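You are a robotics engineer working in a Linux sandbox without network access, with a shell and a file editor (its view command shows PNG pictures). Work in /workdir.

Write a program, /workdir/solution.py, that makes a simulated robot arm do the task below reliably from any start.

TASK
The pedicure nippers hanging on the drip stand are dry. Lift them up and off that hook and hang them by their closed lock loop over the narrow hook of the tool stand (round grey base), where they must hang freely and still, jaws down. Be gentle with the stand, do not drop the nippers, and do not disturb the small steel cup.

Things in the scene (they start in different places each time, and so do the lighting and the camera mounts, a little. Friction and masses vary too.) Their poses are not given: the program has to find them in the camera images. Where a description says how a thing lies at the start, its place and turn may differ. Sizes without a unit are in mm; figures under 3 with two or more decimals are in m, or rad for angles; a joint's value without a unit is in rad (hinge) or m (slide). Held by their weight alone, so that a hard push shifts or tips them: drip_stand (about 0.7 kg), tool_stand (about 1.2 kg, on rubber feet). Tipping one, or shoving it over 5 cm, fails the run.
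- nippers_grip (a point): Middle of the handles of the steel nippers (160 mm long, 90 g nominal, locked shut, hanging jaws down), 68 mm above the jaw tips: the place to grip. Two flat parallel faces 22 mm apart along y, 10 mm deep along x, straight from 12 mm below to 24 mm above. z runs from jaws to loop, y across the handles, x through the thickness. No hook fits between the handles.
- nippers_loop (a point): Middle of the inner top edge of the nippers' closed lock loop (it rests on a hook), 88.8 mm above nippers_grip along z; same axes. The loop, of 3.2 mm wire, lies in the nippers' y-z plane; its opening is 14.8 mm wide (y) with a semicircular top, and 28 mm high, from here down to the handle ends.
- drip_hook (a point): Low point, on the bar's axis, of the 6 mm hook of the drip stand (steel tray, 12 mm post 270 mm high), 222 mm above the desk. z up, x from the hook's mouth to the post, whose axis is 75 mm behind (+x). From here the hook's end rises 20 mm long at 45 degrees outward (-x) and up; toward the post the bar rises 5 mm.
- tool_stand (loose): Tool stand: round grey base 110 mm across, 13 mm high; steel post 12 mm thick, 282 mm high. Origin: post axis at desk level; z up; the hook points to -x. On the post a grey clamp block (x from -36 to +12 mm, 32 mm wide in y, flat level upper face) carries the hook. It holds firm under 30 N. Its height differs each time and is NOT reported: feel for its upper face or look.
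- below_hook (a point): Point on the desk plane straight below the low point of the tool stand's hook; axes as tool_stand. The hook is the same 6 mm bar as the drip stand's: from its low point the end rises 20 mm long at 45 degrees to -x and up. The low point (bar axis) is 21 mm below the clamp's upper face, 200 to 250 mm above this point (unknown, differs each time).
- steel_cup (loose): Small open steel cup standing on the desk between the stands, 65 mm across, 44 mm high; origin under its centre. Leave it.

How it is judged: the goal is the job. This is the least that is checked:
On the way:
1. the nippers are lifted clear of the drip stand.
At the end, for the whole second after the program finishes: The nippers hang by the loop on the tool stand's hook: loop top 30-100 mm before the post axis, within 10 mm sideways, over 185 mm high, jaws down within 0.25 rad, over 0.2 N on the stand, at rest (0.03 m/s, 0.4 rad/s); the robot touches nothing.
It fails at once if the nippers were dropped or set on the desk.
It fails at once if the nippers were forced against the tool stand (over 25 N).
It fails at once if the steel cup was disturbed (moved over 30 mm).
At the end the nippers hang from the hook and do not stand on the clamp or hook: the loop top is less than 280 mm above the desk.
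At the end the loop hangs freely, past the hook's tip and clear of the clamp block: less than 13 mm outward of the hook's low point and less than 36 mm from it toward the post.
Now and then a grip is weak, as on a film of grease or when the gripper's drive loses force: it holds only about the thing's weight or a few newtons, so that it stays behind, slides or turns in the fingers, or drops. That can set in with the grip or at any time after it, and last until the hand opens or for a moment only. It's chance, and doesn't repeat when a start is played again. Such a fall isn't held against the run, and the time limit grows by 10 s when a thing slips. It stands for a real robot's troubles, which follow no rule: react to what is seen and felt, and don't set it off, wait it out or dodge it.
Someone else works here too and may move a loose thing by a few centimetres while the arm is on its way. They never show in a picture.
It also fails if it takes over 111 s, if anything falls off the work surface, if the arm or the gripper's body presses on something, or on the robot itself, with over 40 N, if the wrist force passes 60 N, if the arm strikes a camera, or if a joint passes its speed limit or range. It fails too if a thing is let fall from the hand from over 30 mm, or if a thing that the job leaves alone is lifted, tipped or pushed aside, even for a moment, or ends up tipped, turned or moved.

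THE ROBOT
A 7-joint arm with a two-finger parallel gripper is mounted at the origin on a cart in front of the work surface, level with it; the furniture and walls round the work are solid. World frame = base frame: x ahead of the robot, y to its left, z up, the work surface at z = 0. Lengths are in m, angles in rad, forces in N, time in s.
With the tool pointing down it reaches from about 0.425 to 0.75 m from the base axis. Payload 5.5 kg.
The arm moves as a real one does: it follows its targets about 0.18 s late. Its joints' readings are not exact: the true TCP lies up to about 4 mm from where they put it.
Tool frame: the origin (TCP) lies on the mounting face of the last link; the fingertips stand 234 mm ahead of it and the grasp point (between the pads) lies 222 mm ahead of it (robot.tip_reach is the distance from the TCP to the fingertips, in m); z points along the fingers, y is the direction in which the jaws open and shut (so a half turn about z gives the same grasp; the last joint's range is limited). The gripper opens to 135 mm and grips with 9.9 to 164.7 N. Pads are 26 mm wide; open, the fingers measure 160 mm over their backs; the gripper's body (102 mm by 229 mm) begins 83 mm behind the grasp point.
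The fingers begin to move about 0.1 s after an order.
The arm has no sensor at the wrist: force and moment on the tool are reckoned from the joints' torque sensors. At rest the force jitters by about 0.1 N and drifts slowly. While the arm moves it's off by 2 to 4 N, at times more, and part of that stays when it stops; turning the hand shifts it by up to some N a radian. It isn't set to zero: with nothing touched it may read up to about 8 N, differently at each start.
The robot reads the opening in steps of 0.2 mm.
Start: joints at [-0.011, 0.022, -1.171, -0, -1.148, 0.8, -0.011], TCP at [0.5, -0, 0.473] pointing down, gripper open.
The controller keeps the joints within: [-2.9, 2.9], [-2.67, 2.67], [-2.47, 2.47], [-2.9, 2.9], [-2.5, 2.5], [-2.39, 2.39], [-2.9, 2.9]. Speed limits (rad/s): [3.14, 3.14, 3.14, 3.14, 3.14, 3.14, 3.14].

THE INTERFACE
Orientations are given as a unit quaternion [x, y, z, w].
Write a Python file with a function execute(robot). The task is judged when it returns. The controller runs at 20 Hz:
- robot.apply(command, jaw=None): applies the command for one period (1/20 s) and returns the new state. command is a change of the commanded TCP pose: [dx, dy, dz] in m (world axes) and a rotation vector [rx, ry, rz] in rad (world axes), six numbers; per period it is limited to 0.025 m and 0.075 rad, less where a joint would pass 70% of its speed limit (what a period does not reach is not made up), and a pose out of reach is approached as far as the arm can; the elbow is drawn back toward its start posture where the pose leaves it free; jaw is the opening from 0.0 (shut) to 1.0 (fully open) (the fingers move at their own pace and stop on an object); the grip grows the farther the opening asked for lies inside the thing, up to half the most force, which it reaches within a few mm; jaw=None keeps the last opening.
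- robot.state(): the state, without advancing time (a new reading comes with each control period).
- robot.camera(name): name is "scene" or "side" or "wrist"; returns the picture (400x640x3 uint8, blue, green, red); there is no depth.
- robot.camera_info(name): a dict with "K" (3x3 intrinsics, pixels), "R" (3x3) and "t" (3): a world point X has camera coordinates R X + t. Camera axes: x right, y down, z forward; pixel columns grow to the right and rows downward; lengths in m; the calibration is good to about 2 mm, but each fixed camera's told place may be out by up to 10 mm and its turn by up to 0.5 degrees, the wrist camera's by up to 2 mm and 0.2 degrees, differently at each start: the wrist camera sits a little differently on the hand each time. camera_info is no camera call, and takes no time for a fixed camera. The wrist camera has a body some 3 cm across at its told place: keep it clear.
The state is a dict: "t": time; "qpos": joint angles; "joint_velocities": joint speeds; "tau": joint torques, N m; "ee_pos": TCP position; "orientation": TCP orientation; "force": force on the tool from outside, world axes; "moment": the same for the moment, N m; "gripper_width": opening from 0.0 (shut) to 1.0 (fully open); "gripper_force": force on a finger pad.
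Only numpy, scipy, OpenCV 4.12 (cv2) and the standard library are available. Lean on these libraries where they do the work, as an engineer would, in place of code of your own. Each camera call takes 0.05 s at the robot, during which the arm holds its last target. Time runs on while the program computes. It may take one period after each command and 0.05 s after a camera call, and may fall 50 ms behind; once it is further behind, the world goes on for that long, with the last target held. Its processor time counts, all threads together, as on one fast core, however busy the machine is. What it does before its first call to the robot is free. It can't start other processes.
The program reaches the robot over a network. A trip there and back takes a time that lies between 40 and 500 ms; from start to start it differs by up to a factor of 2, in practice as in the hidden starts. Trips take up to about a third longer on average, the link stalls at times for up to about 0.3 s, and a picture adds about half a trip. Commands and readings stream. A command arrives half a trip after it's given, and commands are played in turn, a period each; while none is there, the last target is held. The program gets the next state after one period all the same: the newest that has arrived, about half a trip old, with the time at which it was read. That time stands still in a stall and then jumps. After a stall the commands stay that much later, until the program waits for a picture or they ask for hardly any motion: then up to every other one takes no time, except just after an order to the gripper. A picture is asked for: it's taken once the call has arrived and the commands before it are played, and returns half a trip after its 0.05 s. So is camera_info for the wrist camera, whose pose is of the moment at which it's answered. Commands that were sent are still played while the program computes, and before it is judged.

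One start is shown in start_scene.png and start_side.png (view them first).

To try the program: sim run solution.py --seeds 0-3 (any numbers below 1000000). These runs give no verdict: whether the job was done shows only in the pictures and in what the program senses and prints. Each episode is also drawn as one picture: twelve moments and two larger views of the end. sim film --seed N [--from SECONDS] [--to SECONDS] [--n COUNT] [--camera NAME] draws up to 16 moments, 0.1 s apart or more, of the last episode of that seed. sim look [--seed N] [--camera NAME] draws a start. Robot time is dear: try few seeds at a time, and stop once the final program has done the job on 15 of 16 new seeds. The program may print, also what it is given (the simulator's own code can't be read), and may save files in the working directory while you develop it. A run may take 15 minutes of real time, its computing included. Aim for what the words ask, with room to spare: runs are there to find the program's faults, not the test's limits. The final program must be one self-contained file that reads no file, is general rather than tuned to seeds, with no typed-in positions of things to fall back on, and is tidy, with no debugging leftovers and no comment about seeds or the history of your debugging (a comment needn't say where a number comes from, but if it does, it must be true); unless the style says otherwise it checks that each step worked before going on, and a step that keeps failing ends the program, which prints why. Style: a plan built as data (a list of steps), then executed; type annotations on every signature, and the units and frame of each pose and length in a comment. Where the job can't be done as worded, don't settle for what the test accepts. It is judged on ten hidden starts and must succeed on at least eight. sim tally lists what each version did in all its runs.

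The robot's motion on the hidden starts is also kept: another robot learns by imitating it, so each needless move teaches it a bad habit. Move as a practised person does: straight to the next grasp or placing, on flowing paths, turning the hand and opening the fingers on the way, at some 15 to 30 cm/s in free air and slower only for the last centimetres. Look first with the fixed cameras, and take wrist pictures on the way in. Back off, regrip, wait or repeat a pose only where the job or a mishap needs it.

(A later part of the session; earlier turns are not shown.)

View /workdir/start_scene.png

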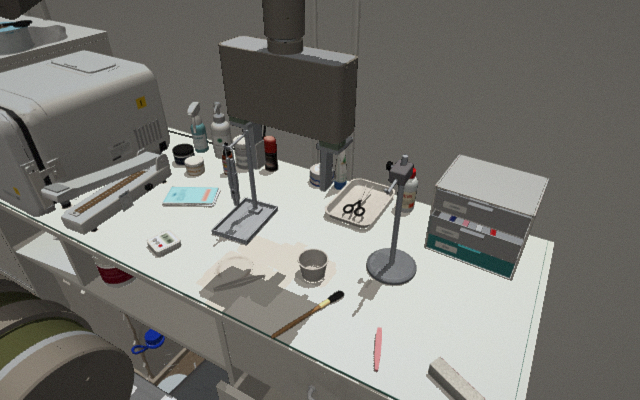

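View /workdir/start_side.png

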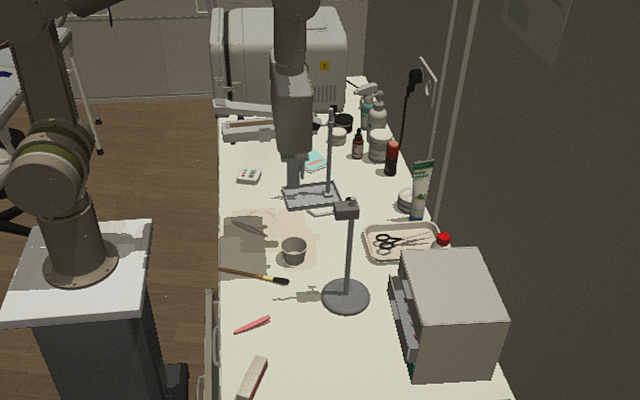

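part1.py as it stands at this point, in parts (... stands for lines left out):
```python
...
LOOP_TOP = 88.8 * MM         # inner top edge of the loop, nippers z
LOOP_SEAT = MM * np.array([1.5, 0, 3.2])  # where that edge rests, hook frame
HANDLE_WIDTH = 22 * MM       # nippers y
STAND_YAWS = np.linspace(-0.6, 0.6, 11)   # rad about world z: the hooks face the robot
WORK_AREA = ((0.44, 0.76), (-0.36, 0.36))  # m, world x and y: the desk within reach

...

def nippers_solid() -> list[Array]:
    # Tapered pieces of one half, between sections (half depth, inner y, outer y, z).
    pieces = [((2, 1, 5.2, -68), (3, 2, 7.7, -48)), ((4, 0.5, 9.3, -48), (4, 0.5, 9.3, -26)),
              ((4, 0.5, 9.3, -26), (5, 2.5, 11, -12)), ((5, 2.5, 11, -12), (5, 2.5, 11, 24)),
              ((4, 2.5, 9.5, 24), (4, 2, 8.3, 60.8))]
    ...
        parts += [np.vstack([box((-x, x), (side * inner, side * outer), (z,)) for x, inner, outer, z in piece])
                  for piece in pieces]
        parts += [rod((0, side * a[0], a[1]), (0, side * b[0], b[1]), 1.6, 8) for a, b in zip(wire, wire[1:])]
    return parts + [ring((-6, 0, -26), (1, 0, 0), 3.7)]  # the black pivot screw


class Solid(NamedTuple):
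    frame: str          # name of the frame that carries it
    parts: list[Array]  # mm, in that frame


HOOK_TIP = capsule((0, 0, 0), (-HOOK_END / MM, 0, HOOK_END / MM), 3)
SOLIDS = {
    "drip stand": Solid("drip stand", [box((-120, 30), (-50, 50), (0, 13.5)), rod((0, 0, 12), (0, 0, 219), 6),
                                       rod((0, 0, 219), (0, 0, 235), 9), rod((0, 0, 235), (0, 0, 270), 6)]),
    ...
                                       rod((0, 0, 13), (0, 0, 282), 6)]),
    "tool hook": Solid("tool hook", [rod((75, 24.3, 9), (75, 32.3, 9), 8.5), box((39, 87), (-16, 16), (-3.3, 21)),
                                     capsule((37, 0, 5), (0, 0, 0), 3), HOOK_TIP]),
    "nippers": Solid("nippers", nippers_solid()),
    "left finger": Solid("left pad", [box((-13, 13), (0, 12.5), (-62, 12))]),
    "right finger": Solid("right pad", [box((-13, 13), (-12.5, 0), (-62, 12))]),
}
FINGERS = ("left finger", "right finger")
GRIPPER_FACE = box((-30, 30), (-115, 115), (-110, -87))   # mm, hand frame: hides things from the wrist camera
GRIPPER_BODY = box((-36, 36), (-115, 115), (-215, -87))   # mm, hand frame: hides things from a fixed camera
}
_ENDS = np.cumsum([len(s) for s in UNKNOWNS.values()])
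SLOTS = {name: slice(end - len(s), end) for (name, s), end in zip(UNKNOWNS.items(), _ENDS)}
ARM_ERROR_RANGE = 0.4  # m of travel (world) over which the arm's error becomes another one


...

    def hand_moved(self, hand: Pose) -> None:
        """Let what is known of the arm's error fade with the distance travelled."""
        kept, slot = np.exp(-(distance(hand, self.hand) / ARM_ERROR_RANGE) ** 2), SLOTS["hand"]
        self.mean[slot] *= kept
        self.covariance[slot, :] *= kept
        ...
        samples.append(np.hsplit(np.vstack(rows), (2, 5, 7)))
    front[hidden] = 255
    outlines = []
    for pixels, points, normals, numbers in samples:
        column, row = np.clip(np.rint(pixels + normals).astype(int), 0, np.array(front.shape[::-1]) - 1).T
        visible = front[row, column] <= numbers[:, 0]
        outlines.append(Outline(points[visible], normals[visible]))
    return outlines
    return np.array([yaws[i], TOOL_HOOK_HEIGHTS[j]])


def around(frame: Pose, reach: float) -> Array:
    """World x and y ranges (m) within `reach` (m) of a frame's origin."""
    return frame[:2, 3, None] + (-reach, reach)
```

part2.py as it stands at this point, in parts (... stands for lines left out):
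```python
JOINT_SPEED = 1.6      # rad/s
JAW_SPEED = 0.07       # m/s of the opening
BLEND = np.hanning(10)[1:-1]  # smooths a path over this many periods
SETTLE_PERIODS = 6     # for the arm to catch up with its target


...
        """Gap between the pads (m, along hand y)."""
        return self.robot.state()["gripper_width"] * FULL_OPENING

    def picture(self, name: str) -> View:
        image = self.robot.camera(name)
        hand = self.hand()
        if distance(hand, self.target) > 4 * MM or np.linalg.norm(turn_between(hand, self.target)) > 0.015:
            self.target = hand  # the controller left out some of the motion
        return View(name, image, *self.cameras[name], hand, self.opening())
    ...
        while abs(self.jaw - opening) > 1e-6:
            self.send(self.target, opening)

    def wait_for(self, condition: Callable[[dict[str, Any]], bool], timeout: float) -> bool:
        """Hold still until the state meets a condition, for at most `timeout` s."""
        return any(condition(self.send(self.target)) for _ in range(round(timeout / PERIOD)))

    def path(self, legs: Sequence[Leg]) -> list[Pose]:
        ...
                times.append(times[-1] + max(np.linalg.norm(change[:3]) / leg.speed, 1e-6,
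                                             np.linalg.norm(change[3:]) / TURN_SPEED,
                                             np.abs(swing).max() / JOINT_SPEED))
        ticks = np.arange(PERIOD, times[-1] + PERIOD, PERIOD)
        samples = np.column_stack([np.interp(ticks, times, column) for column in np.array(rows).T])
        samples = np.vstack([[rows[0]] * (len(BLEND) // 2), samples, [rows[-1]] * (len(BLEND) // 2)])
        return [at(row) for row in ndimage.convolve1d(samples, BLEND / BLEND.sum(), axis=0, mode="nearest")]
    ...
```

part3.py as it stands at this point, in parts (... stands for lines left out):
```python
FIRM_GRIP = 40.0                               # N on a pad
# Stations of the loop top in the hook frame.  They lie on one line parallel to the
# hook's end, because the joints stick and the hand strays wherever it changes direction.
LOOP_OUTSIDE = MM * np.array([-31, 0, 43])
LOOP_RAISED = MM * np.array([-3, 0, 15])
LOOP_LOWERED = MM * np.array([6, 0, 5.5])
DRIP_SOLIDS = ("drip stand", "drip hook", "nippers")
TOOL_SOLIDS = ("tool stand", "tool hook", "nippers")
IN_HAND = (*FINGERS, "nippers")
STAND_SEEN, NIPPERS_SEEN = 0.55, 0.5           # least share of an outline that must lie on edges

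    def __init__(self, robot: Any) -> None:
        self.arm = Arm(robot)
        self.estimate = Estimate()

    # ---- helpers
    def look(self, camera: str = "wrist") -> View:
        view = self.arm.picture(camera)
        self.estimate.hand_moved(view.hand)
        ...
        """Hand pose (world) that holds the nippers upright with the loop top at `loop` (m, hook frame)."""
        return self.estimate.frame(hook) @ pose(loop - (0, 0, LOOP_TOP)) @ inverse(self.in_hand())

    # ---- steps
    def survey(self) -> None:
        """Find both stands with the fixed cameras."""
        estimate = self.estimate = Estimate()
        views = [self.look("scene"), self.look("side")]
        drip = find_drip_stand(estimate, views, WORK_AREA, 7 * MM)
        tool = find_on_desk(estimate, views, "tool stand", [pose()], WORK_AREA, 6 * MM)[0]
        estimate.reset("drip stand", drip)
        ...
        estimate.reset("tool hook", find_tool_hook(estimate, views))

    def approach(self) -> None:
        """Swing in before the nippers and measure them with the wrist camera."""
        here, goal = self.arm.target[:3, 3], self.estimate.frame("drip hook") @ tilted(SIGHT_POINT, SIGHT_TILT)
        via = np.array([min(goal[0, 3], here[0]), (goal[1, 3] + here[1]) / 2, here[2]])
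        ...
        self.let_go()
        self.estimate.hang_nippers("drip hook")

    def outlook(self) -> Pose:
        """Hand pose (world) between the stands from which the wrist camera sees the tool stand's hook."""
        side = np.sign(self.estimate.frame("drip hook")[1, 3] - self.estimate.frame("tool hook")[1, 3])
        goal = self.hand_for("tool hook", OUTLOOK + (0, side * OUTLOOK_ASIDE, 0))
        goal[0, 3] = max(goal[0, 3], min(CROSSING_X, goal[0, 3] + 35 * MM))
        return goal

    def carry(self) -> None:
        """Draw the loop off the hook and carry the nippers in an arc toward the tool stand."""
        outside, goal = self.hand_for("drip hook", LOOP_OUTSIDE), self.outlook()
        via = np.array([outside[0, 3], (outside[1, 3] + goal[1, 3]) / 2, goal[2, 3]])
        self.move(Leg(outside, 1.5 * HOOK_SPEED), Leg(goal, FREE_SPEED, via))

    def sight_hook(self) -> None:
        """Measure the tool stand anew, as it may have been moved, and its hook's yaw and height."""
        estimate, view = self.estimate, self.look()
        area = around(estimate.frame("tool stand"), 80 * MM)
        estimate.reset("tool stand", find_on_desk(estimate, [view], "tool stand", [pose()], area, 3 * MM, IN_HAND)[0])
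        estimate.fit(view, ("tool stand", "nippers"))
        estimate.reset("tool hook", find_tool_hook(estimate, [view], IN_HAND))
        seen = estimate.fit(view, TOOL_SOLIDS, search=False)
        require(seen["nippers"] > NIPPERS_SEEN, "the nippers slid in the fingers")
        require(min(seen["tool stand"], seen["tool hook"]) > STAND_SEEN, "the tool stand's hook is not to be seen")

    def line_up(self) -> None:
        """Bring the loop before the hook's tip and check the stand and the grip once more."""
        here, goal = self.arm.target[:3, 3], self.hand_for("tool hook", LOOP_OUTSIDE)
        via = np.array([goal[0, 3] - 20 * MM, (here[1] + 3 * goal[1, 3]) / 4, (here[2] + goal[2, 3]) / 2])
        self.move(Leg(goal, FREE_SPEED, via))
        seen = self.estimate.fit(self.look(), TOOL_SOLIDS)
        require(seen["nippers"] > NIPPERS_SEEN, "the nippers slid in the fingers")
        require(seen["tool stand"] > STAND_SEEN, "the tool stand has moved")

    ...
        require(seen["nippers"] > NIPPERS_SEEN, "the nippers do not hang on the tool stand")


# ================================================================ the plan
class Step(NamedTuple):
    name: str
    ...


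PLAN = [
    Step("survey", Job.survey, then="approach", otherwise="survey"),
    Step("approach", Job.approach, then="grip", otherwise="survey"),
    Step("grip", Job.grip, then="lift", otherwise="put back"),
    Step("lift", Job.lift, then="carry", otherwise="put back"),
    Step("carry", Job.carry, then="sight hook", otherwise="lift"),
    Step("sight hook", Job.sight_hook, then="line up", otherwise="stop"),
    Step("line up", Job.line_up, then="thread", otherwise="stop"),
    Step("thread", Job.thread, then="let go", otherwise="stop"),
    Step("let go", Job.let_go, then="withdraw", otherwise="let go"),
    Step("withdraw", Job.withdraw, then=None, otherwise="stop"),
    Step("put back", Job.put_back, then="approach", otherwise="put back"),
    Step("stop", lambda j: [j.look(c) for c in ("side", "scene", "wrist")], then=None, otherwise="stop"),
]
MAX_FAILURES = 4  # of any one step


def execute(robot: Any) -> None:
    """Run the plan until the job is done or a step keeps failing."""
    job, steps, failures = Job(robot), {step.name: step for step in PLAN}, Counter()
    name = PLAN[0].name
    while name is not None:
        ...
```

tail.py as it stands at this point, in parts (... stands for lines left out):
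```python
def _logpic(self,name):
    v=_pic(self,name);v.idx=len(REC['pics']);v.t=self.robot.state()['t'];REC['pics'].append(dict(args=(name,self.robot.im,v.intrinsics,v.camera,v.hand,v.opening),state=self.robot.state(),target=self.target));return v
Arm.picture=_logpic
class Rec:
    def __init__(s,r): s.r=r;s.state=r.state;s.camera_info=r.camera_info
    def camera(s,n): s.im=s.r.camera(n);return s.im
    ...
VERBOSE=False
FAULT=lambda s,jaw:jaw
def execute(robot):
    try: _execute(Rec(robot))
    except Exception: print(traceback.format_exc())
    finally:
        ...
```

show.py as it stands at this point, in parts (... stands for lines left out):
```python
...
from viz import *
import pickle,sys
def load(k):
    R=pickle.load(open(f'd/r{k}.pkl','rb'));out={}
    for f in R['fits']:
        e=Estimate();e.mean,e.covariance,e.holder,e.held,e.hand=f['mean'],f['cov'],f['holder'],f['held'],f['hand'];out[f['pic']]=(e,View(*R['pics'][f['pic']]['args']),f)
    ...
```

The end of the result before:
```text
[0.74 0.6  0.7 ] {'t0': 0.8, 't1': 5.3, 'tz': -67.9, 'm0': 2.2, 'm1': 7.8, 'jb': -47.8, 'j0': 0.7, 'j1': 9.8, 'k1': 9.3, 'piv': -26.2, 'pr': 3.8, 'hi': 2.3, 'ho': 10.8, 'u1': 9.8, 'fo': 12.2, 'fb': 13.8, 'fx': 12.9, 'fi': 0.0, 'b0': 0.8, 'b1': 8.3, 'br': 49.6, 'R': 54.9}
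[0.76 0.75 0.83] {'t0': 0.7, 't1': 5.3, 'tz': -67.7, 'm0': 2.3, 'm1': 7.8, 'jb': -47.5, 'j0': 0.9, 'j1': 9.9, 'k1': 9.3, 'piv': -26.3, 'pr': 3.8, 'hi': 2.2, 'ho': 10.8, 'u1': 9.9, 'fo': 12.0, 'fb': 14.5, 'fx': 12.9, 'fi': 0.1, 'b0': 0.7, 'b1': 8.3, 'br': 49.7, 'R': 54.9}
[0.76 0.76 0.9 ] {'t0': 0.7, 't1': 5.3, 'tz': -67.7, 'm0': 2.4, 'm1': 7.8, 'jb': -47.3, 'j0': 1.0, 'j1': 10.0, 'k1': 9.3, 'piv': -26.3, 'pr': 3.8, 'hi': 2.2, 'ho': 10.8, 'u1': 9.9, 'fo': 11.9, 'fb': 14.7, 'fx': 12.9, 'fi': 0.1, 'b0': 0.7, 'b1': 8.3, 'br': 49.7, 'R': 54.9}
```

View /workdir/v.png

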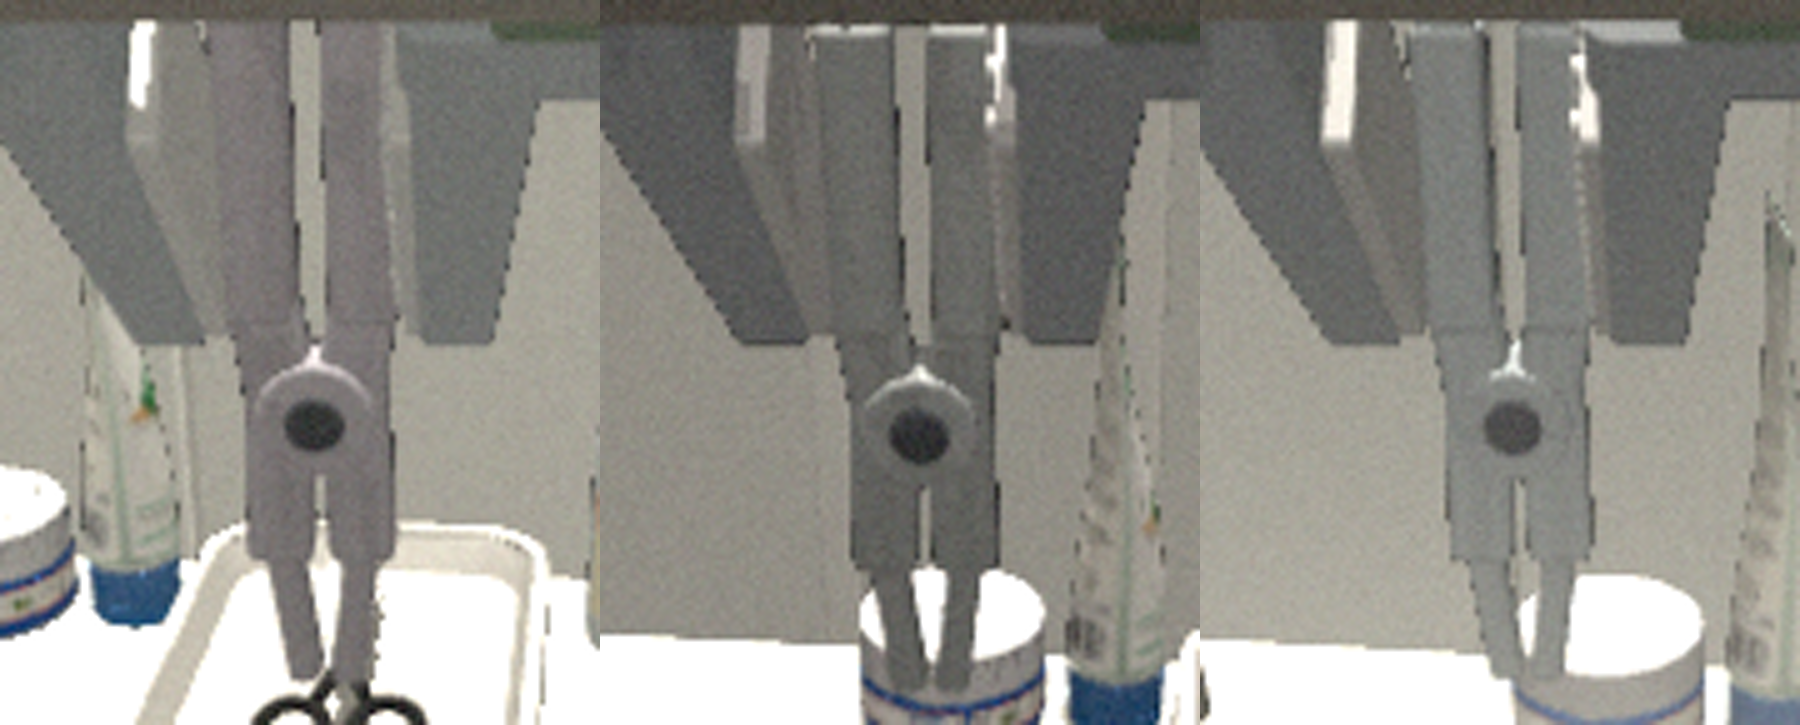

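```bash
cd /workdir; python3 - <<'E'
def sub(s,a,b):
    assert a in s,a
    return s.replace(a,b)
s=open('part1.py').read()
a=s.index("    pieces = [((2");b=s.index("    wire = [")
s=s[:a]+'''    pieces = [((2, 0.7, 5.3, -67.8), (3, 2.4, 7.8, -47.3)), ((4, 1, 10, -47.3), (4, 0.5, 9.3, -26)),
              ((4, 0.5, 9.3, -26), (5, 2.2, 10.9, -12)), ((5, 2.2, 10.9, -12), (5, 2.2, 10.9, 24)),
              ((4, 2.5, 9.9, 24), (4, 2, 8.3, 60.8))]
'''+s[b:]
s=sub(s,"    return parts + [ring((-6, 0, -26), (1, 0, 0), 3.7)]  # the black pivot screw","    return parts")
s=sub(s,"    parts: list[Array]  # mm, in that frame\n","    parts: list[Array]  # mm, in that frame\n    seams: bool = True  # whether its parts stand out against each other\n")
s=sub(s,'''nippers_solid()),
    "left finger": Solid("left pad", [box((-13, 13), (0, 12.5), (-62, 12))]),
    "right finger": Solid("right pad", [box((-13, 13), (-12.5, 0), (-62, 12))]),''','''nippers_solid(), seams=False),
    "screw": Solid("nippers", [ring(SCREW / MM, (1, 0, 0), SCREW_RADIUS / MM)]),
    "left finger": Solid("left pad", [FINGER]),
    "right finger": Solid("right pad", [FINGER * (1, -1, 1)]),''')
s=sub(s,"SOLIDS = {","FINGER = np.vstack([box((-13, 13), (0, 12), (12,)), box((-13, 13), (0, 14.7), (-62,))])\nSOLIDS = {")
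s=sub(s,'FINGERS = (','NIPPERS = ("nippers", "screw")\nFINGERS = (')
s=sub(s,"STAND_YAWS =","SCREW = MM * np.array([-6, 0, -26.3])     # head of the black pivot screw, nippers frame\nSCREW_RADIUS = 3.8 * MM\nSTAND_YAWS =")
s=sub(s,"kept, slot = np.exp(-(distance(hand, self.hand) / ARM_ERROR_RANGE) ** 2)","kept, slot = np.exp(-distance(hand, self.hand) / ARM_ERROR_RANGE)")
s=sub(s,"ARM_ERROR_RANGE = 0.4","ARM_ERROR_RANGE = 0.6")
s=sub(s,'''def around(''','''def find_screw(estimate: Estimate, view: View, reach: Vector) -> Array | None:
    """Pixel of the nippers' dark screw, within `reach` (px: columns, rows) of where it is expected."""
    matrix = estimate.camera_matrix(view) @ estimate.frame("nippers", view)
    centre, *rim = project(matrix, SCREW + SCREW_RADIUS * np.array([(0, 0, 0), (0, 1, 0), (0, 0, 1)]))
    across, up = np.clip(np.linalg.norm(rim - centre, axis=1), 2, 9)
    half = round(1.4 * across)
    rows, columns = np.mgrid[-half:half + 1, -half:half + 1]
    spot = np.clip((np.hypot(columns / across, rows / up) - 1) * across, -0.8, 0.8).astype(np.float32)
    size = tuple(2 * (half + int(r)) + 1 for r in reach)
    centre = np.clip(np.rint(centre), 0, view.size - 1)
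    patch = cv2.getRectSubPix(cv2.cvtColor(view.image, cv2.COLOR_BGR2GRAY), size, tuple(centre))
    match = cv2.resize(cv2.matchTemplate(patch, spot, cv2.TM_CCOEFF_NORMED), None, fx=8, fy=8,
                       interpolation=cv2.INTER_LANCZOS4)
    _, likeness, _, peak = cv2.minMaxLoc(match)
    return centre + (np.array(peak) + 0.5) / 8 - 0.5 - reach if likeness > 0.7 else None


def find_in_hand(estimate: Estimate, views: Sequence[View], screw: Array | None) -> Pose:
    """Pose (hand frame) of nippers that slid or turned between the pads; `screw` is its pixel in views[0]."""
    hand, camera = estimate.frame("hand", views[0]), estimate.camera_matrix(views[0])
    scores = [EdgeScore(view, estimate.hidden(view, FINGERS), 1) for view in views]
    slides = box(np.arange(-14, 22, 0.7), (0,), np.arange(-86, 40, 0.7)) * MM  # nippers axes
    candidates = []
    for tilt in np.arange(-0.3, 2.0, 0.04):
        turned = pose(turn=(0, tilt - np.pi, 0))
        misses = np.zeros(len(slides)) if screw is None else np.linalg.norm(
            (project(camera @ hand @ turned, slides + SCREW) - screw) * (0.4, 1), axis=1)  # px
        chosen = np.arange(0, len(slides), 7) if screw is None else np.argsort(misses)[:80]
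        shifts = slides[chosen] @ (hand @ turned)[:3, :3].T
        merit = sum(estimate.scan(view, score, "nippers", hand @ turned, shifts)
                    for view, score in zip(views, scores)) - 0.03 * misses[chosen] ** 2
        candidates.append((merit.max(), turned @ pose(slides[chosen[merit.argmax()]])))
    return max(candidates, key=lambda candidate: candidate[0])[1]


def around(''')
s=sub(s,"    for pixels, points, normals, numbers in samples:","    for solid, (pixels, points, normals, numbers) in zip(solids, samples):")
s=sub(s,"visible = front[row, column] <= numbers[:, 0]","beside, own = front[row, column], numbers[:, 0]\n        visible = (beside == own) | (beside < (own if solid.seams else own.min(initial=255)))")
open('part1.py','w').write(s)

s=open('part2.py').read()
a=s.index("        hand = self.hand()\n        if distance");b=s.index("    def send(")
s=s[:a]+'''        return View(name, image, *self.cameras[name], self.hand(), self.opening())

    def check_arrival(self) -> None:
        """If the hand stays off its target, the controller left out some motion: go on from where it is."""
        def arrived() -> bool:
            hand = self.hand()
            return distance(hand, self.target) < 2.5 * MM and np.linalg.norm(turn_between(hand, self.target)) < 0.012

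        if not self.wait_for(arrived, 1.2):
            self.target = self.hand()

'''+s[b:]
s=sub(s,"Callable[[dict[str, Any]], bool]","Callable[[], bool]")
s=sub(s,'''until the state meets a condition, for at most `timeout` s."""
        return any(condition(self.send(self.target)) for _ in range(round(timeout / PERIOD)))''','''until a condition is met, for at most `timeout` s."""
        for _ in range(round(timeout / PERIOD)):
            if condition():
                return True
            self.send(self.target)
        return False''')
s=sub(s,"    def picture(",'''    def grip_force(self) -> float:
        """Force on a pad (N)."""
        return self.robot.state()["gripper_force"]

    def picture(''')
s=sub(s,"        ticks = np.arange(PERIOD, times[-1] + PERIOD, PERIOD)\n","""        braking = min(times[-1], BRAKING_TIME * legs[-1].speed / FREE_SPEED) + 1e-6
        ticks = np.arange(PERIOD, times[-1] + braking / 2 + PERIOD, PERIOD)
        ticks -= np.clip(ticks - times[-1] + braking / 2, 0, braking) ** 2 / (2 * braking)
""")
s=sub(s,"BLEND = ","BRAKING_TIME = 0.6     # s, from FREE_SPEED to rest\nBLEND = ")
s=sub(s,"SETTLE_PERIODS = 6","SETTLE_PERIODS = 5")
open('part2.py','w').write(s)

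s=open('part3.py').read()
s=sub(s,"[-31, 0, 43]","[-29, 0, 41]");s=sub(s,"[6, 0, 5.5]","[3, 0, 7.5]")
s=sub(s,'"drip hook", "nippers")','"drip hook", *NIPPERS)');s=sub(s,'"tool hook", "nippers")','"tool hook", *NIPPERS)')
s=sub(s,"        self.estimate = Estimate()\n\n","        self.estimate = Estimate()\n        self.screw: Array | None = None  # px: where the wrist camera last saw the nippers' screw\n\n")
s=sub(s,"    # ---- steps\n",'''    def outlook(self) -> Pose:
        """Hand pose (world) between the stands from which the wrist camera sees the tool stand's hook."""
        side = np.sign(self.estimate.frame("drip hook")[1, 3] - self.estimate.frame("tool hook")[1, 3])
        goal = self.hand_for("tool hook", OUTLOOK + (0, side * OUTLOOK_ASIDE, 0))
        goal[0, 3] = max(goal[0, 3], min(CROSSING_X, goal[0, 3] + 35 * MM))
        return goal

    def check_grip(self, view: View) -> bool:
        """Whether the nippers sit in the hand as before; if they slipped, measure how they sit now."""
        require(self.arm.opening() > SQUEEZED + 2 * MM, "the nippers slipped out of the hand", "find nippers")
        before, self.screw = self.screw, find_screw(self.estimate, view, (5, 5))
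        if self.screw is not None and (before is None or np.linalg.norm(self.screw - before) < 0.8):
            return True
        self.screw = find_screw(self.estimate, view, (14, 130))
        side = self.look("side")
        self.estimate.attach_nippers("hand", find_in_hand(self.estimate, [view, side], self.screw),
                                     spread((3, 0.2, 3), (0.003, 0.04, 0.003)))
        self.estimate.fit(side, ("drip stand", "tool stand", "nippers"), search=False)
        return False

    def check_tool_stand(self, view: View) -> float:
        """Fit the tool stand and the held nippers to a wrist picture; returns how far (m) the stand moved."""
        estimate, before = self.estimate, self.estimate.frame("tool stand")
        place, _ = find_on_desk(estimate, [view], "tool stand", [pose()], around(before, 80 * MM), 2 * MM, IN_HAND)
        estimate.reset("tool stand", place, np.full(2, 5 * MM))
        seen = estimate.fit(view, ("tool stand", *NIPPERS))
        require(seen["tool stand"] > STAND_SEEN, "the tool stand is not to be seen")
        return distance(before, estimate.frame("tool stand"))

    # ---- steps
''')
a=s.index('        """Swing in before');b=s.index("# ================================================================ the plan")
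s=s[:a]+'''        """Swing the hand in before the hanging nippers."""
        here, goal = self.arm.target[:3, 3], self.estimate.frame("drip hook") @ tilted(SIGHT_POINT, SIGHT_TILT)
        via = np.array([min(goal[0, 3], here[0]), (goal[1, 3] + here[1]) / 2, here[2]])
        self.move(Leg(goal, FREE_SPEED, via), opening=WIDE)

    def sight_nippers(self) -> None:
        """Measure the drip stand and the nippers on it with the wrist camera."""
        estimate, view = self.estimate, self.look()
        estimate.hang_nippers("drip hook")
        expected = estimate.frame("drip stand")
        found = find_drip_stand(estimate, [view], around(expected, 60 * MM), 3 * MM)
        if np.linalg.norm(found[:2] - expected[:2, 3]) > 10 * MM:
            estimate.reset("drip stand", found)
        seen = estimate.fit(view, DRIP_SOLIDS)
        require(seen["drip stand"] > STAND_SEEN and min(seen[name] for name in NIPPERS) > NIPPERS_SEEN,
                "the nippers are not to be seen on the drip stand")

    def grip(self) -> None:
        """Close the jaws on the flats of the handles."""
        before, goal = (self.estimate.frame("nippers") @ tilted(at, GRIP_TILT) for at in (GRIP_APPROACH, GRIP_POINT))
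        lead_in = [Leg(before, FREE_SPEED)] if distance(self.arm.target, goal) > distance(before, goal) else []
        self.move(*lead_in, Leg(goal, NEAR_SPEED), opening=NARROW)
        self.close_jaws()

    def close_jaws(self) -> None:
        """Squeeze the handles; from here on the nippers move with the hand."""
        self.arm.set_jaws(SQUEEZED)
        self.arm.wait_for(lambda: self.arm.grip_force() > FIRM_GRIP, 1.0)
        self.estimate.hand_moved(self.arm.hand())
        held, self.screw = self.in_hand(), None
        squared = pose(held[:3, 3] * (1, 0, 1), (0, np.arctan2(held[0, 2], held[2, 2]), 0))  # by the pads
        self.estimate.attach_nippers("hand", squared, spread((1, 0.3, 1.5), (0.003, 0.015, 0.003)), LOOP_TOP)
        require(abs(self.arm.opening() - HANDLE_WIDTH) < 3 * MM, "the jaws did not close on the handles")

    def lift(self) -> None:
        """Raise the loop off the bar and see that the nippers came along."""
        require(self.arm.grip_force() > FIRM_GRIP, "the grip is weak")
        self.move(Leg(self.hand_for("drip hook", LOOP_RAISED), HOOK_SPEED))
        view = self.look()
        unmoved = self.check_grip(view)
        self.estimate.fit(view, DRIP_SOLIDS)
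        require(unmoved and self.loop_at("drip hook")[2] > LOOP_RAISED[2] - 4 * MM, "the nippers slid in the fingers")
        require(self.arm.grip_force() > FIRM_GRIP, "the grip is weak")

    def put_back(self) -> None:
        """Let the nippers hang on the drip stand again, for a new grip."""
        way = LOOP_LOWERED - self.loop_at("drip hook")
        if way[2] < -2 * MM:
            shift = self.estimate.frame("drip hook")[:3, :3] @ np.clip(way, (0, 0, -8 * MM), (4 * MM, 0, 0))
            self.move(Leg(pose(shift) @ self.estimate.frame("hand"), HOOK_SPEED))
        self.let_go()

    def carry(self) -> None:
        """Draw the loop off the hook and carry the nippers in an arc toward the tool stand."""
        outside, goal = self.hand_for("drip hook", LOOP_OUTSIDE), self.outlook()
        via = np.array([outside[0, 3] - 15 * MM, (outside[1, 3] + goal[1, 3]) / 2, goal[2, 3]])
        self.move(Leg(outside, 1.5 * HOOK_SPEED), Leg(goal, FREE_SPEED, via))

    def sight_hook(self) -> None:
        """Measure the tool stand anew, as it may have been moved, and its hook's yaw and height."""
        view = self.look()
        self.check_grip(view)
        self.check_tool_stand(view)
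        self.estimate.reset("tool hook", find_tool_hook(self.estimate, [view], IN_HAND))
        seen = self.estimate.fit(view, TOOL_SOLIDS, search=False)
        require(seen["tool hook"] > STAND_SEEN, "the tool stand's hook is not to be seen")

    def line_up(self) -> None:
        """Bring the loop before the hook's tip and check the stand and the grip once more."""
        here, goal = self.arm.target[:3, 3], self.hand_for("tool hook", LOOP_OUTSIDE)
        via = np.array([goal[0, 3] - 25 * MM, (here[1] + 3 * goal[1, 3]) / 4, (here[2] + goal[2, 3]) / 2])
        self.move(Leg(goal, FREE_SPEED, via))
        view = self.look()
        self.check_grip(view)
        require(self.check_tool_stand(view) < STAND_MOVED, "the tool stand has been moved")
        require(np.linalg.norm(self.loop_at("tool hook") - LOOP_OUTSIDE) < 10 * MM, "the loop is out of line", "line up")
        self.arm.check_arrival()

    def thread(self) -> None:
        """Slide the loop down over the hook's end, and see that the bar runs through it."""
        self.entry = self.hand_for("tool hook", LOOP_OUTSIDE)
        self.move(Leg(self.hand_for("tool hook", 0.85 * LOOP_OUTSIDE + 0.15 * LOOP_LOWERED), HOOK_SPEED),
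                  Leg(self.hand_for("tool hook", LOOP_LOWERED), HOOK_SPEED), force_limit=8.0)
        view = self.look()
        self.check_grip(view)
        require(self.check_tool_stand(view) < STAND_MOVED, "the tool stand has been moved")
        loop = self.loop_at("tool hook")
        require(np.all((THREADED[0] < loop) & (loop < THREADED[1])), "the loop is not over the hook")

    def back_out(self) -> None:
        """Leave the hook the way the loop came, and return to where the hook can be seen."""
        self.step_aside(Leg(self.entry, 1.5 * HOOK_SPEED))

    def step_aside(self, *lead_in: Leg) -> None:
        """Return to where the tool stand's hook can be seen."""
        here, goal = (lead_in[-1].goal if lead_in else self.arm.target)[:3, 3], self.outlook()
        clear = min(here[0], self.hand_for("tool hook", LOOP_OUTSIDE)[0, 3]) - 25 * MM  # world x
        self.move(*lead_in, Leg(goal, FREE_SPEED, np.array([clear, here[1], (here[2] + goal[2, 3]) / 2])))

    def let_go(self) -> None:
        """Open the jaws until the pads are off the handles."""
        self.arm.set_jaws(NARROW)
        require(self.arm.wait_for(lambda: self.arm.opening() > HANDLE_WIDTH + 2 * MM, 2.0), "the jaws did not open")

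    def withdraw(self) -> None:
        """Back away and see that the nippers hang on the tool stand."""
        self.estimate.hang_nippers("tool hook")
        self.move(Leg(self.estimate.frame("tool hook") @ tilted(SIGHT_POINT, SIGHT_TILT), FREE_SPEED), opening=WIDE)
        seen = self.estimate.fit(self.look(), TOOL_SOLIDS)
        require(min(seen[name] for name in NIPPERS) > NIPPERS_SEEN, "the nippers do not hang on the tool stand")


'''+s[b:]
s=sub(s,"DRIP_SOLIDS = (","THREADED = MM * np.array([(-10, -5, -1), (25, 5, 24)])  # bounds of the loop top, hook frame, with the bar through it\nSTAND_MOVED = 9 * MM                           # world x, y: more than the measurements scatter\nDRIP_SOLIDS = (")
s=sub(s,"nippers' screw\n\n","nippers' screw\n        self.entry = np.eye(4)           # hand pose (world) from which the threading began\n\n")
a=s.index("PLAN = [");b=s.index("MAX_FAILURES =")
s=s[:a]+'''PLAN = [
    Step("survey", Job.survey, then="approach", otherwise="survey"),
    Step("approach", Job.approach, then="sight nippers", otherwise="survey"),
    Step("sight nippers", Job.sight_nippers, then="grip", otherwise="approach"),
    Step("grip", Job.grip, then="lift", otherwise="put back"),
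    Step("lift", Job.lift, then="carry", otherwise="put back"),
    Step("carry", Job.carry, then="sight hook", otherwise="carry"),
    Step("sight hook", Job.sight_hook, then="line up", otherwise="step aside"),
    Step("line up", Job.line_up, then="thread", otherwise="step aside"),
    Step("thread", Job.thread, then="let go", otherwise="back out"),
    Step("let go", Job.let_go, then="withdraw", otherwise="let go"),
    Step("withdraw", Job.withdraw, then=None, otherwise="find nippers"),
    # Only after a mishap:
    Step("put back", Job.put_back, then="sight nippers", otherwise="put back"),
    Step("back out", Job.back_out, then="sight hook", otherwise="back out"),
    Step("step aside", Job.step_aside, then="sight hook", otherwise="step aside"),
    Step("find nippers", lambda j: [j.look(c) for c in ("side", "scene", "wrist")], then=None, otherwise="stop"),
]
'''+s[b:]
open('part3.py','w').write(s)
s=open('tail.py').read()
s=sub(s,"class Rec:","""_fs=find_screw
def find_screw(*a):
    r=_fs(*a);print('   screw',r,end=' ');return r
_ji=Job.__init__
def _init(s,r): _ji(s,r);JOB.append(s)
Job.__init__=_init;JOB=[];AFTER=lambda j:None
def SWING(j):
    o=[]
    for i in range(10):
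        v=j.look();o.append(np.r_[v.t,_fs(j.estimate,v,(12,12))])
    print('swing',np.array(o).T)
class Rec:""")
s=sub(s,"try: _execute(Rec(robot))","try: _execute(Rec(robot));AFTER(JOB[0])")
open('tail.py','w').write(s)
E
cat > replay.py <<'E'
import sys,pickle
src=''.join(open(f).read() for f in ('part1.py','part2.py','part3.py','tail.py'));exec(src)
def replay(k):
    R=pickle.load(open(f'd/r{k}.pkl','rb'));P=list(R['pics']);L=[s for s,c,j in R['log']]
    class A:
        t=0;target=np.eye(4)
        def __init__(s,r):pass
        def picture(s,n):
            while P[0]['args'][0]!=n:
                if n!='wrist': print('NO',n);raise IndexError
                P.pop(0)
            p=P.pop(0);v=View(*p['args']);v.idx=0;v.t=s.t=p['state']['t'];s.st=p['state'];return v
        def move(s,*a):return True
        def set_jaws(s,o):
            if o<.02:s.st=dict([x for x in L if x['t']>s.t and x['gripper_force']>5][0],gripper_force=80)
        def wait_for(s,*a):return True
        def check_arrival(s):pass
        def hand(s):return pose(s.st['ee_pos'],Rotation.from_quat(s.st['orientation']).as_rotvec())@pose((0,0,.222))
        def opening(s):return s.st['gripper_width']*.135
        def grip_force(s):return s.st['gripper_force']
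    globals()['Arm']=A;print('seed',k)
    try:_execute(None)
    except IndexError:pass
for k in sys.argv[1:]:replay(k)
E
OMP_NUM_THREADS=1 python3 replay.py 0 2 3 4 6 8 9
```

```text
seed 0
3.5 wrist drip hook 0.89 0.00 0.79 0.60 0.95 0.88 loop [ 1.5 -0.   3.2] -> [1.7 0.1 3.2] nip [ 0.4  0.4  0.   4.  -3.  45.5] [ 656.5 -128.6   60.   228. ]
   screw [347.3 204.7] 7.1 wrist hand 0.93 0.00 0.77 0.90 0.57 0.90 loop [ 1.5 -0.1 13. ] -> [-1.4 -1.1  9.8] nip [-1.3 -0.1 -3.  -0.2 10.2  0.1] [ 657.6 -128.4   60.   228. ]
Step 'lift' failed: the nippers slid in the fingers.
10.1 wrist drip hook 0.87 0.96 0.25 0.00 0.59 0.98 loop [1.5 0.  3.2] -> [-0.1  0.   3. ] nip [-2.5 -0.  -0.2 -0.8 10.1 -8.2] [ 658.1 -129.6   60.   228. ]
Step 'sight nippers' failed: the nippers are not to be seen on the drip stand.
12.1 wrist drip hook 0.93 0.00 0.00 0.00 0.60 0.98 loop [1.5 0.  3.2] -> [1.5 0.  3.2] nip [0. 0. 0. 0. 0. 0.] [ 658.1 -129.6   60.   228. ]
Step 'sight nippers' failed: the nippers are not to be seen on the drip stand.
15.0 wrist drip hook 0.90 0.00 0.00 0.00 0.60 1.00 loop [1.5 0.  3.2] -> [ 1.5 -0.   3.2] nip [0. 0. 0. 0. 0. 0.] [ 658.2 -129.7   60.   228. ]
Step 'sight nippers' failed: the nippers are not to be seen on the drip stand.
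17.6 wrist drip hook 0.89 0.00 0.00 0.00 0.95 0.92 loop [ 1.5 -0.   3.2] -> [1.4 0.  3.2] nip [-0.3  0.1  0.   1.   1.8  0.2] [ 658.4 -129.6   60.   228. ]
Step 'sight nippers' failed: the nippers are not to be seen on the drip stand.
Giving up: it failed 4 times.
seed 2
3.1 wrist drip hook 0.94 0.00 0.94 0.60 0.95 0.94 loop [ 1.5 -0.   3.2] -> [ 2.2 -0.   3.4] nip [ 1.5  0.2  0.2  1.9 -9.4 -2.7] [ 597.4 -133.7  -90.   236. ]
   screw [346.9 211.3] 6.6 wrist hand 0.88 0.00 0.88 0.90 0.64 0.90 loop [-1.9  0.3 16.1] -> [ 0.1  0.6 16.9] nip [-1.   0.4  1.   2.8  9.6 -0.1] [ 597.4 -133.7  -90.   236. ]
   screw None    screw [338.7 201.3] NO side
seed 3
3.3 wrist drip hook 0.98 0.00 0.75 0.60 0.93 0.95 loop [1.5 0.  3.2] -> [1.3 0.1 3.2] nip [ -0.3   0.    0.   -1.    0.7 -15. ] [ 628.7 -193.    90.   216. ]
   screw [346.6 209.4] 6.8 wrist hand 0.95 0.00 0.68 0.90 0.63 0.97 loop [-3.4 -0.  16.3] -> [-2.7 -0.6 16.3] nip [ 0.   0.1 -0.3  1.  -0.2 -0.2] [ 628.6 -192.8   90.   216. ]
   screw [346.7 209.1] 10.6 wrist hand 0.92 0.94 0.90 0.62 0.97 loop [-23.4 117.9 127.2] -> [-25.1 118.1 128. ] nip [ 0.1  0.1 -0.4  1.  -1.3 -0.5] [ 613.9 -177.1   90.   216. ]
10.6 wrist hand 0.97 0.83 0.94 0.90 0.62 0.97 loop [-25.1 118.1 130. ] -> [-26.4 117.3 129.5] nip [ 0.2  0.2 -0.4  0.9 -2.1 -0.7] [ 614.2 -177.1   81.9  214.7]
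   screw [346.6 209.1] 12.4 wrist hand 0.95 0.90 0.90 0.64 0.97 loop [-25.7  -0.7  44.1] -> [-29.   -0.7  45.9] nip [ 0.2  0.2 -0.5  0.9 -2.1 -1.1] [ 610.8 -174.9   82.1  215. ]
   screw [346.6 209.4] 14.9 wrist hand 0.90 0.66 0.90 0.61 0.97 loop [4.4 0.  6. ] -> [ 4.  -0.3  6. ] nip [ 0.2  0.2 -0.4  1.  -1.8 -1.1] [ 613.  -174.7   82.2  215. ]
17.1 wrist tool hook 0.99 0.00 0.78 0.60 0.96 0.92 loop [1.5 0.  3.2] -> [2.7 0.  3.4] nip [  2.4   0.1   0.2   0.9 -12.9  19.5] [ 613.  -174.8   83.   215.4]
The nippers hang on the tool stand.
seed 4
3.3 wrist drip hook 0.98 0.00 0.81 0.60 0.94 0.97 loop [ 1.5 -0.   3.2] -> [1.6 0.1 3.3] nip [ 0.2  0.   0.1 -0.4 -1.7 -3.5] [ 571.2 -170.1  -90.   248. ]
   screw [346.1 205.9] 6.7 wrist hand 0.94 0.00 0.86 0.90 0.74 0.83 loop [-3.   0.2 15.9] -> [-3.3  0.2 15.8] nip [-0.3 -0.  -0.6  0.4  2.8  0.1] [ 571.5 -170.2  -90.   248. ]
   screw [346.1 206.1] 9.7 wrist hand 0.92 0.95 0.90 0.73 0.90 loop [-15.3 146.1 131.2] -> [ -9.7 143.9 129.7] nip [-0.2  0.  -0.7  0.4  1.8 -0.1] [ 577.6 -176.2  -90.   248. ]
9.7 wrist hand 0.99 0.77 0.96 0.90 0.73 0.90 loop [ -9.7 143.9 129.7] -> [ -8.5 143.  130.4] nip [-0.1  0.  -0.7  0.3  1.8 -0.3] [ 576.6 -175.6  -91.7  247.5]
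   screw [346.1 206.1] 12.0 wrist hand 1.00 0.89 0.90 0.73 0.78 loop [-19.8   3.   38.9] -> [-23.1   1.4  41.4] nip [-0.2  0.  -0.6  0.3  2.  -0.4] [ 567.1 -176.9  -92.2  247.6]
Step 'line up' failed: the tool stand has been moved.
   screw [346.1 205.9] 14.4 wrist hand 0.98 0.82 0.90 0.71 0.80 loop [12.7 -1.   7.3] -> [11.4 -1.4  8.2] nip [-0.2  0.  -0.6  0.2  1.8 -0.7] [ 568.1 -174.7  -92.2  247.7]
14.4 wrist hand 0.98 0.00 0.83 0.90 0.71 0.83 loop [ 20.1 -32.1  61.8] -> [ 20.1 -32.3  61.9] nip [-0.1  0.  -0.7  0.1  1.6 -1.1] [ 568.3 -174.7 -600.   194. ]
Step 'sight hook' failed: the tool stand's hook is not to be seen.
   screw None    screw [336.9 201.8] seed 6
3.5 wrist drip hook 0.94 0.00 0.91 0.60 0.93 0.94 loop [1.5 0.  3.2] -> [1.9 0.1 3.3] nip [   0.8   -0.2    0.1   -2.9   -4.  -104.8] [ 652.6 -136.7  -60.   212. ]
   screw [347.6 210.2] 7.1 wrist hand 0.97 0.00 0.88 0.90 0.71 0.74 loop [-2.   0.7 16.1] -> [-0.7  1.  15.8] nip [-0.1  0.2  0.5  1.6  0.9 -0.1] [ 652.6 -136.7  -60.   212. ]
Step 'lift' failed: the grip is weak.
10.3 wrist drip hook 0.99 0.00 0.83 0.60 0.96 0.89 loop [1.5 0.  3.2] -> [1.9 0.1 3.3] nip [ 1.   0.3  0.1  1.8 -6.8 13.9] [ 652.6 -136.7  -60.   212. ]
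   screw [347.1 209.6] 13.9 wrist hand 0.99 0.00 0.85 0.90 0.68 0.68 loop [-2.6  0.8 15.9] -> [-2.4 -0.5 15.3] nip [ 0.2 -0.1  0.1 -0.6 -2.   0. ] [ 652.6 -136.7  -60.   212. ]
   screw [347.1 209.7] 16.8 wrist hand 0.87 0.97 0.90 0.68 0.73 loop [-51.9 142.6 130.4] -> [-46.4 139.7 128.5] nip [ 0.1 -0.1  0.1 -1.1 -1.7 -0.2] [ 658.4 -150.2  -60.   212. ]
16.8 wrist hand 0.95 0.77 0.97 0.90 0.66 0.73 loop [-42.2 143.3 130.5] -> [-40.1 143.6 130.3] nip [ 0.  -0.   0.1 -1.4 -1.7 -0.4] [ 657.5 -149.8  -24.3  210.1]
   screw [346.9 209.6] 18.8 wrist hand 0.94 0.86 0.90 0.68 0.73 loop [-15.5   0.4  40.7] -> [-21.8   0.1  44. ] nip [ 0.  -0.   0.1 -1.6 -2.2 -0.7] [ 646.3 -149.9  -23.5  210.6]
Step 'line up' failed: the tool stand has been moved.
   screw [346.9 209.6] 23.4 wrist hand 0.93 0.88 0.90 0.69 0.69 loop [ 0.8  0.8 15.5] -> [-2.1 -0.5 16.5] nip [ 0.  -0.   0.1 -1.4 -2.1 -0.8] [ 646.5 -148.9  -23.4  210.6]
23.4 wrist hand 0.92 0.00 0.88 0.90 0.69 0.71 loop [ 10.6 -42.4  33.1] -> [ 10.4 -42.7  33.2] nip [-0.  -0.   0.1 -1.3 -2.1 -0.9] [ 646.7 -148.9 -600.   194. ]
Step 'sight hook' failed: the tool stand's hook is not to be seen.
seed 8
3.2 wrist drip hook 0.94 0.00 0.94 0.60 0.97 0.91 loop [1.5 0.  3.2] -> [1.5 0.1 3.2] nip [  0.    0.1  -0.    0.   -0.4 -57.6] [ 663.5 -174.8  -30.   230. ]
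   screw [345.7 206.9] 6.7 wrist hand 0.87 0.00 0.83 0.90 0.68 0.70 loop [-3.2  0.4 15.9] -> [-5.2 -0.8 14.1] nip [-0.9  0.1 -1.6  0.9  6.8 -0. ] [ 664.4 -174.3  -30.   230. ]
   screw [345.7 206.9] 9.5 wrist hand 0.89 0.97 0.90 0.70 0.71 loop [-44.5 142.6 123.7] -> [-42.4 142.3 122.7] nip [-0.5  0.2 -1.9  1.   2.  -0.2] [ 666.7 -180.1  -30.   230. ]
9.5 wrist hand 0.94 0.85 0.97 0.90 0.70 0.73 loop [-42.4 142.3 122.7] -> [-40.9 143.4 123.6] nip [-0.4  0.2 -2.1  1.  -0.5 -0.5] [ 666.7 -180.   -19.9  229.2]
   screw [345.6 206.7] 11.5 wrist hand 0.96 0.94 0.90 0.64 0.71 loop [-22.8   1.8  44.7] -> [-26.5   0.1  46.6] nip [-0.3  0.2 -2.1  1.2 -1.4 -0.7] [ 659.6 -178.9  -20.2  229.6]
   screw [345.6 206.7] 14.0 wrist hand 0.93 0.85 0.90 0.67 0.71 loop [ -3.7 -13.6   5.8] -> [ -3.7 -13.    6.3] nip [-0.3  0.2 -2.1  1.1 -2.2 -1. ] [ 669.6 -165.5  -20.5  229.8]
Step 'thread' failed: the tool stand has been moved.
   screw [345.6 206.8] 15.2 wrist hand 0.95 0.86 0.90 0.67 0.73 loop [ -3.6 -12.9   6.6] -> [ -3.3 -13.    6.7] nip [-0.3  0.2 -2.2  1.  -2.8 -1.2] [ 669.3 -165.5  -20.7  229.8]
15.2 wrist hand 0.94 0.00 0.87 0.90 0.67 0.75 loop [ 16.6 -53.7  42.5] -> [ 16.5 -53.8  42.6] nip [-0.3  0.2 -2.2  1.  -3.4 -1.6] [ 669.4 -165.5 -600.   194. ]
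Step 'sight hook' failed: the tool stand's hook is not to be seen.
seed 9
3.4 wrist drip hook 0.95 0.00 0.73 0.60 0.93 0.89 loop [ 1.5 -0.   3.2] -> [1.8 0.2 3.3] nip [  0.6  -0.1   0.1  -2.9  -4.1 -89.8] [646.5 224.2 120.  236. ]
   screw [346.9 208.8] 7.0 wrist hand 0.94 0.00 0.82 0.85 0.85 0.81 loop [-2.8  0.1 15.6] -> [-1.7  0.2 15. ] nip [-0.1  0.   0.1  0.1  0.3 -0.2] [646.5 224.2 120.  236. ]
   screw [346.9 208.8] 9.7 wrist hand 0.86 0.96 0.85 0.84 0.83 loop [ -40.9 -105.7  126.1] -> [ -38.1 -106.1  125.1] nip [-0.5  0.   0.2 -0.4  4.1 -0.6] [660.5 217.8 120.  236. ]
9.7 wrist hand 0.93 0.82 0.95 0.85 0.84 0.83 loop [ -38.1 -106.1  125.1] -> [ -38.2 -105.1  125.4] nip [-0.7 -0.   0.3 -0.7  5.6 -1. ] [660.  217.6 128.3 235.7]
   screw [346.9 208.8] 11.6 wrist hand 0.88 0.88 0.85 0.82 0.87 loop [-21.9  -0.2  41.9] -> [-22.7  -1.2  41.7] nip [-0.7  0.   0.2 -0.9  5.4 -1.2] [658.5 218.5 128.1 235.6]
   screw [346.9 208.7] 14.1 wrist hand 0.98 0.98 0.85 0.81 0.74 loop [24.6 21.2  3.8] -> [21.8 21.3  3.7] nip [-0.7  0.   0.3 -1.2  5.6 -1.5] [652.8 196.8 127.6 235.6]
Step 'thread' failed: the tool stand has been moved.
   screw [346.9 208.7] 15.6 wrist hand 0.98 0.98 0.85 0.84 0.69 loop [23.8 21.   3.8] -> [22.2 21.4  3.9] nip [-0.8  0.   0.3 -1.4  5.6 -1.7] [652.  196.7 127.2 235.5]
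15.6 wrist hand 0.98 0.00 0.98 0.85 0.85 0.69 loop [ 21.3 -19.1  45.5] -> [ 21.1 -19.1  45.5] nip [-0.8  0.   0.3 -1.5  5.6 -1.9] [ 652.1  196.6 -600.   194. ]
Step 'sight hook' failed: the tool stand's hook is not to be seen.
```

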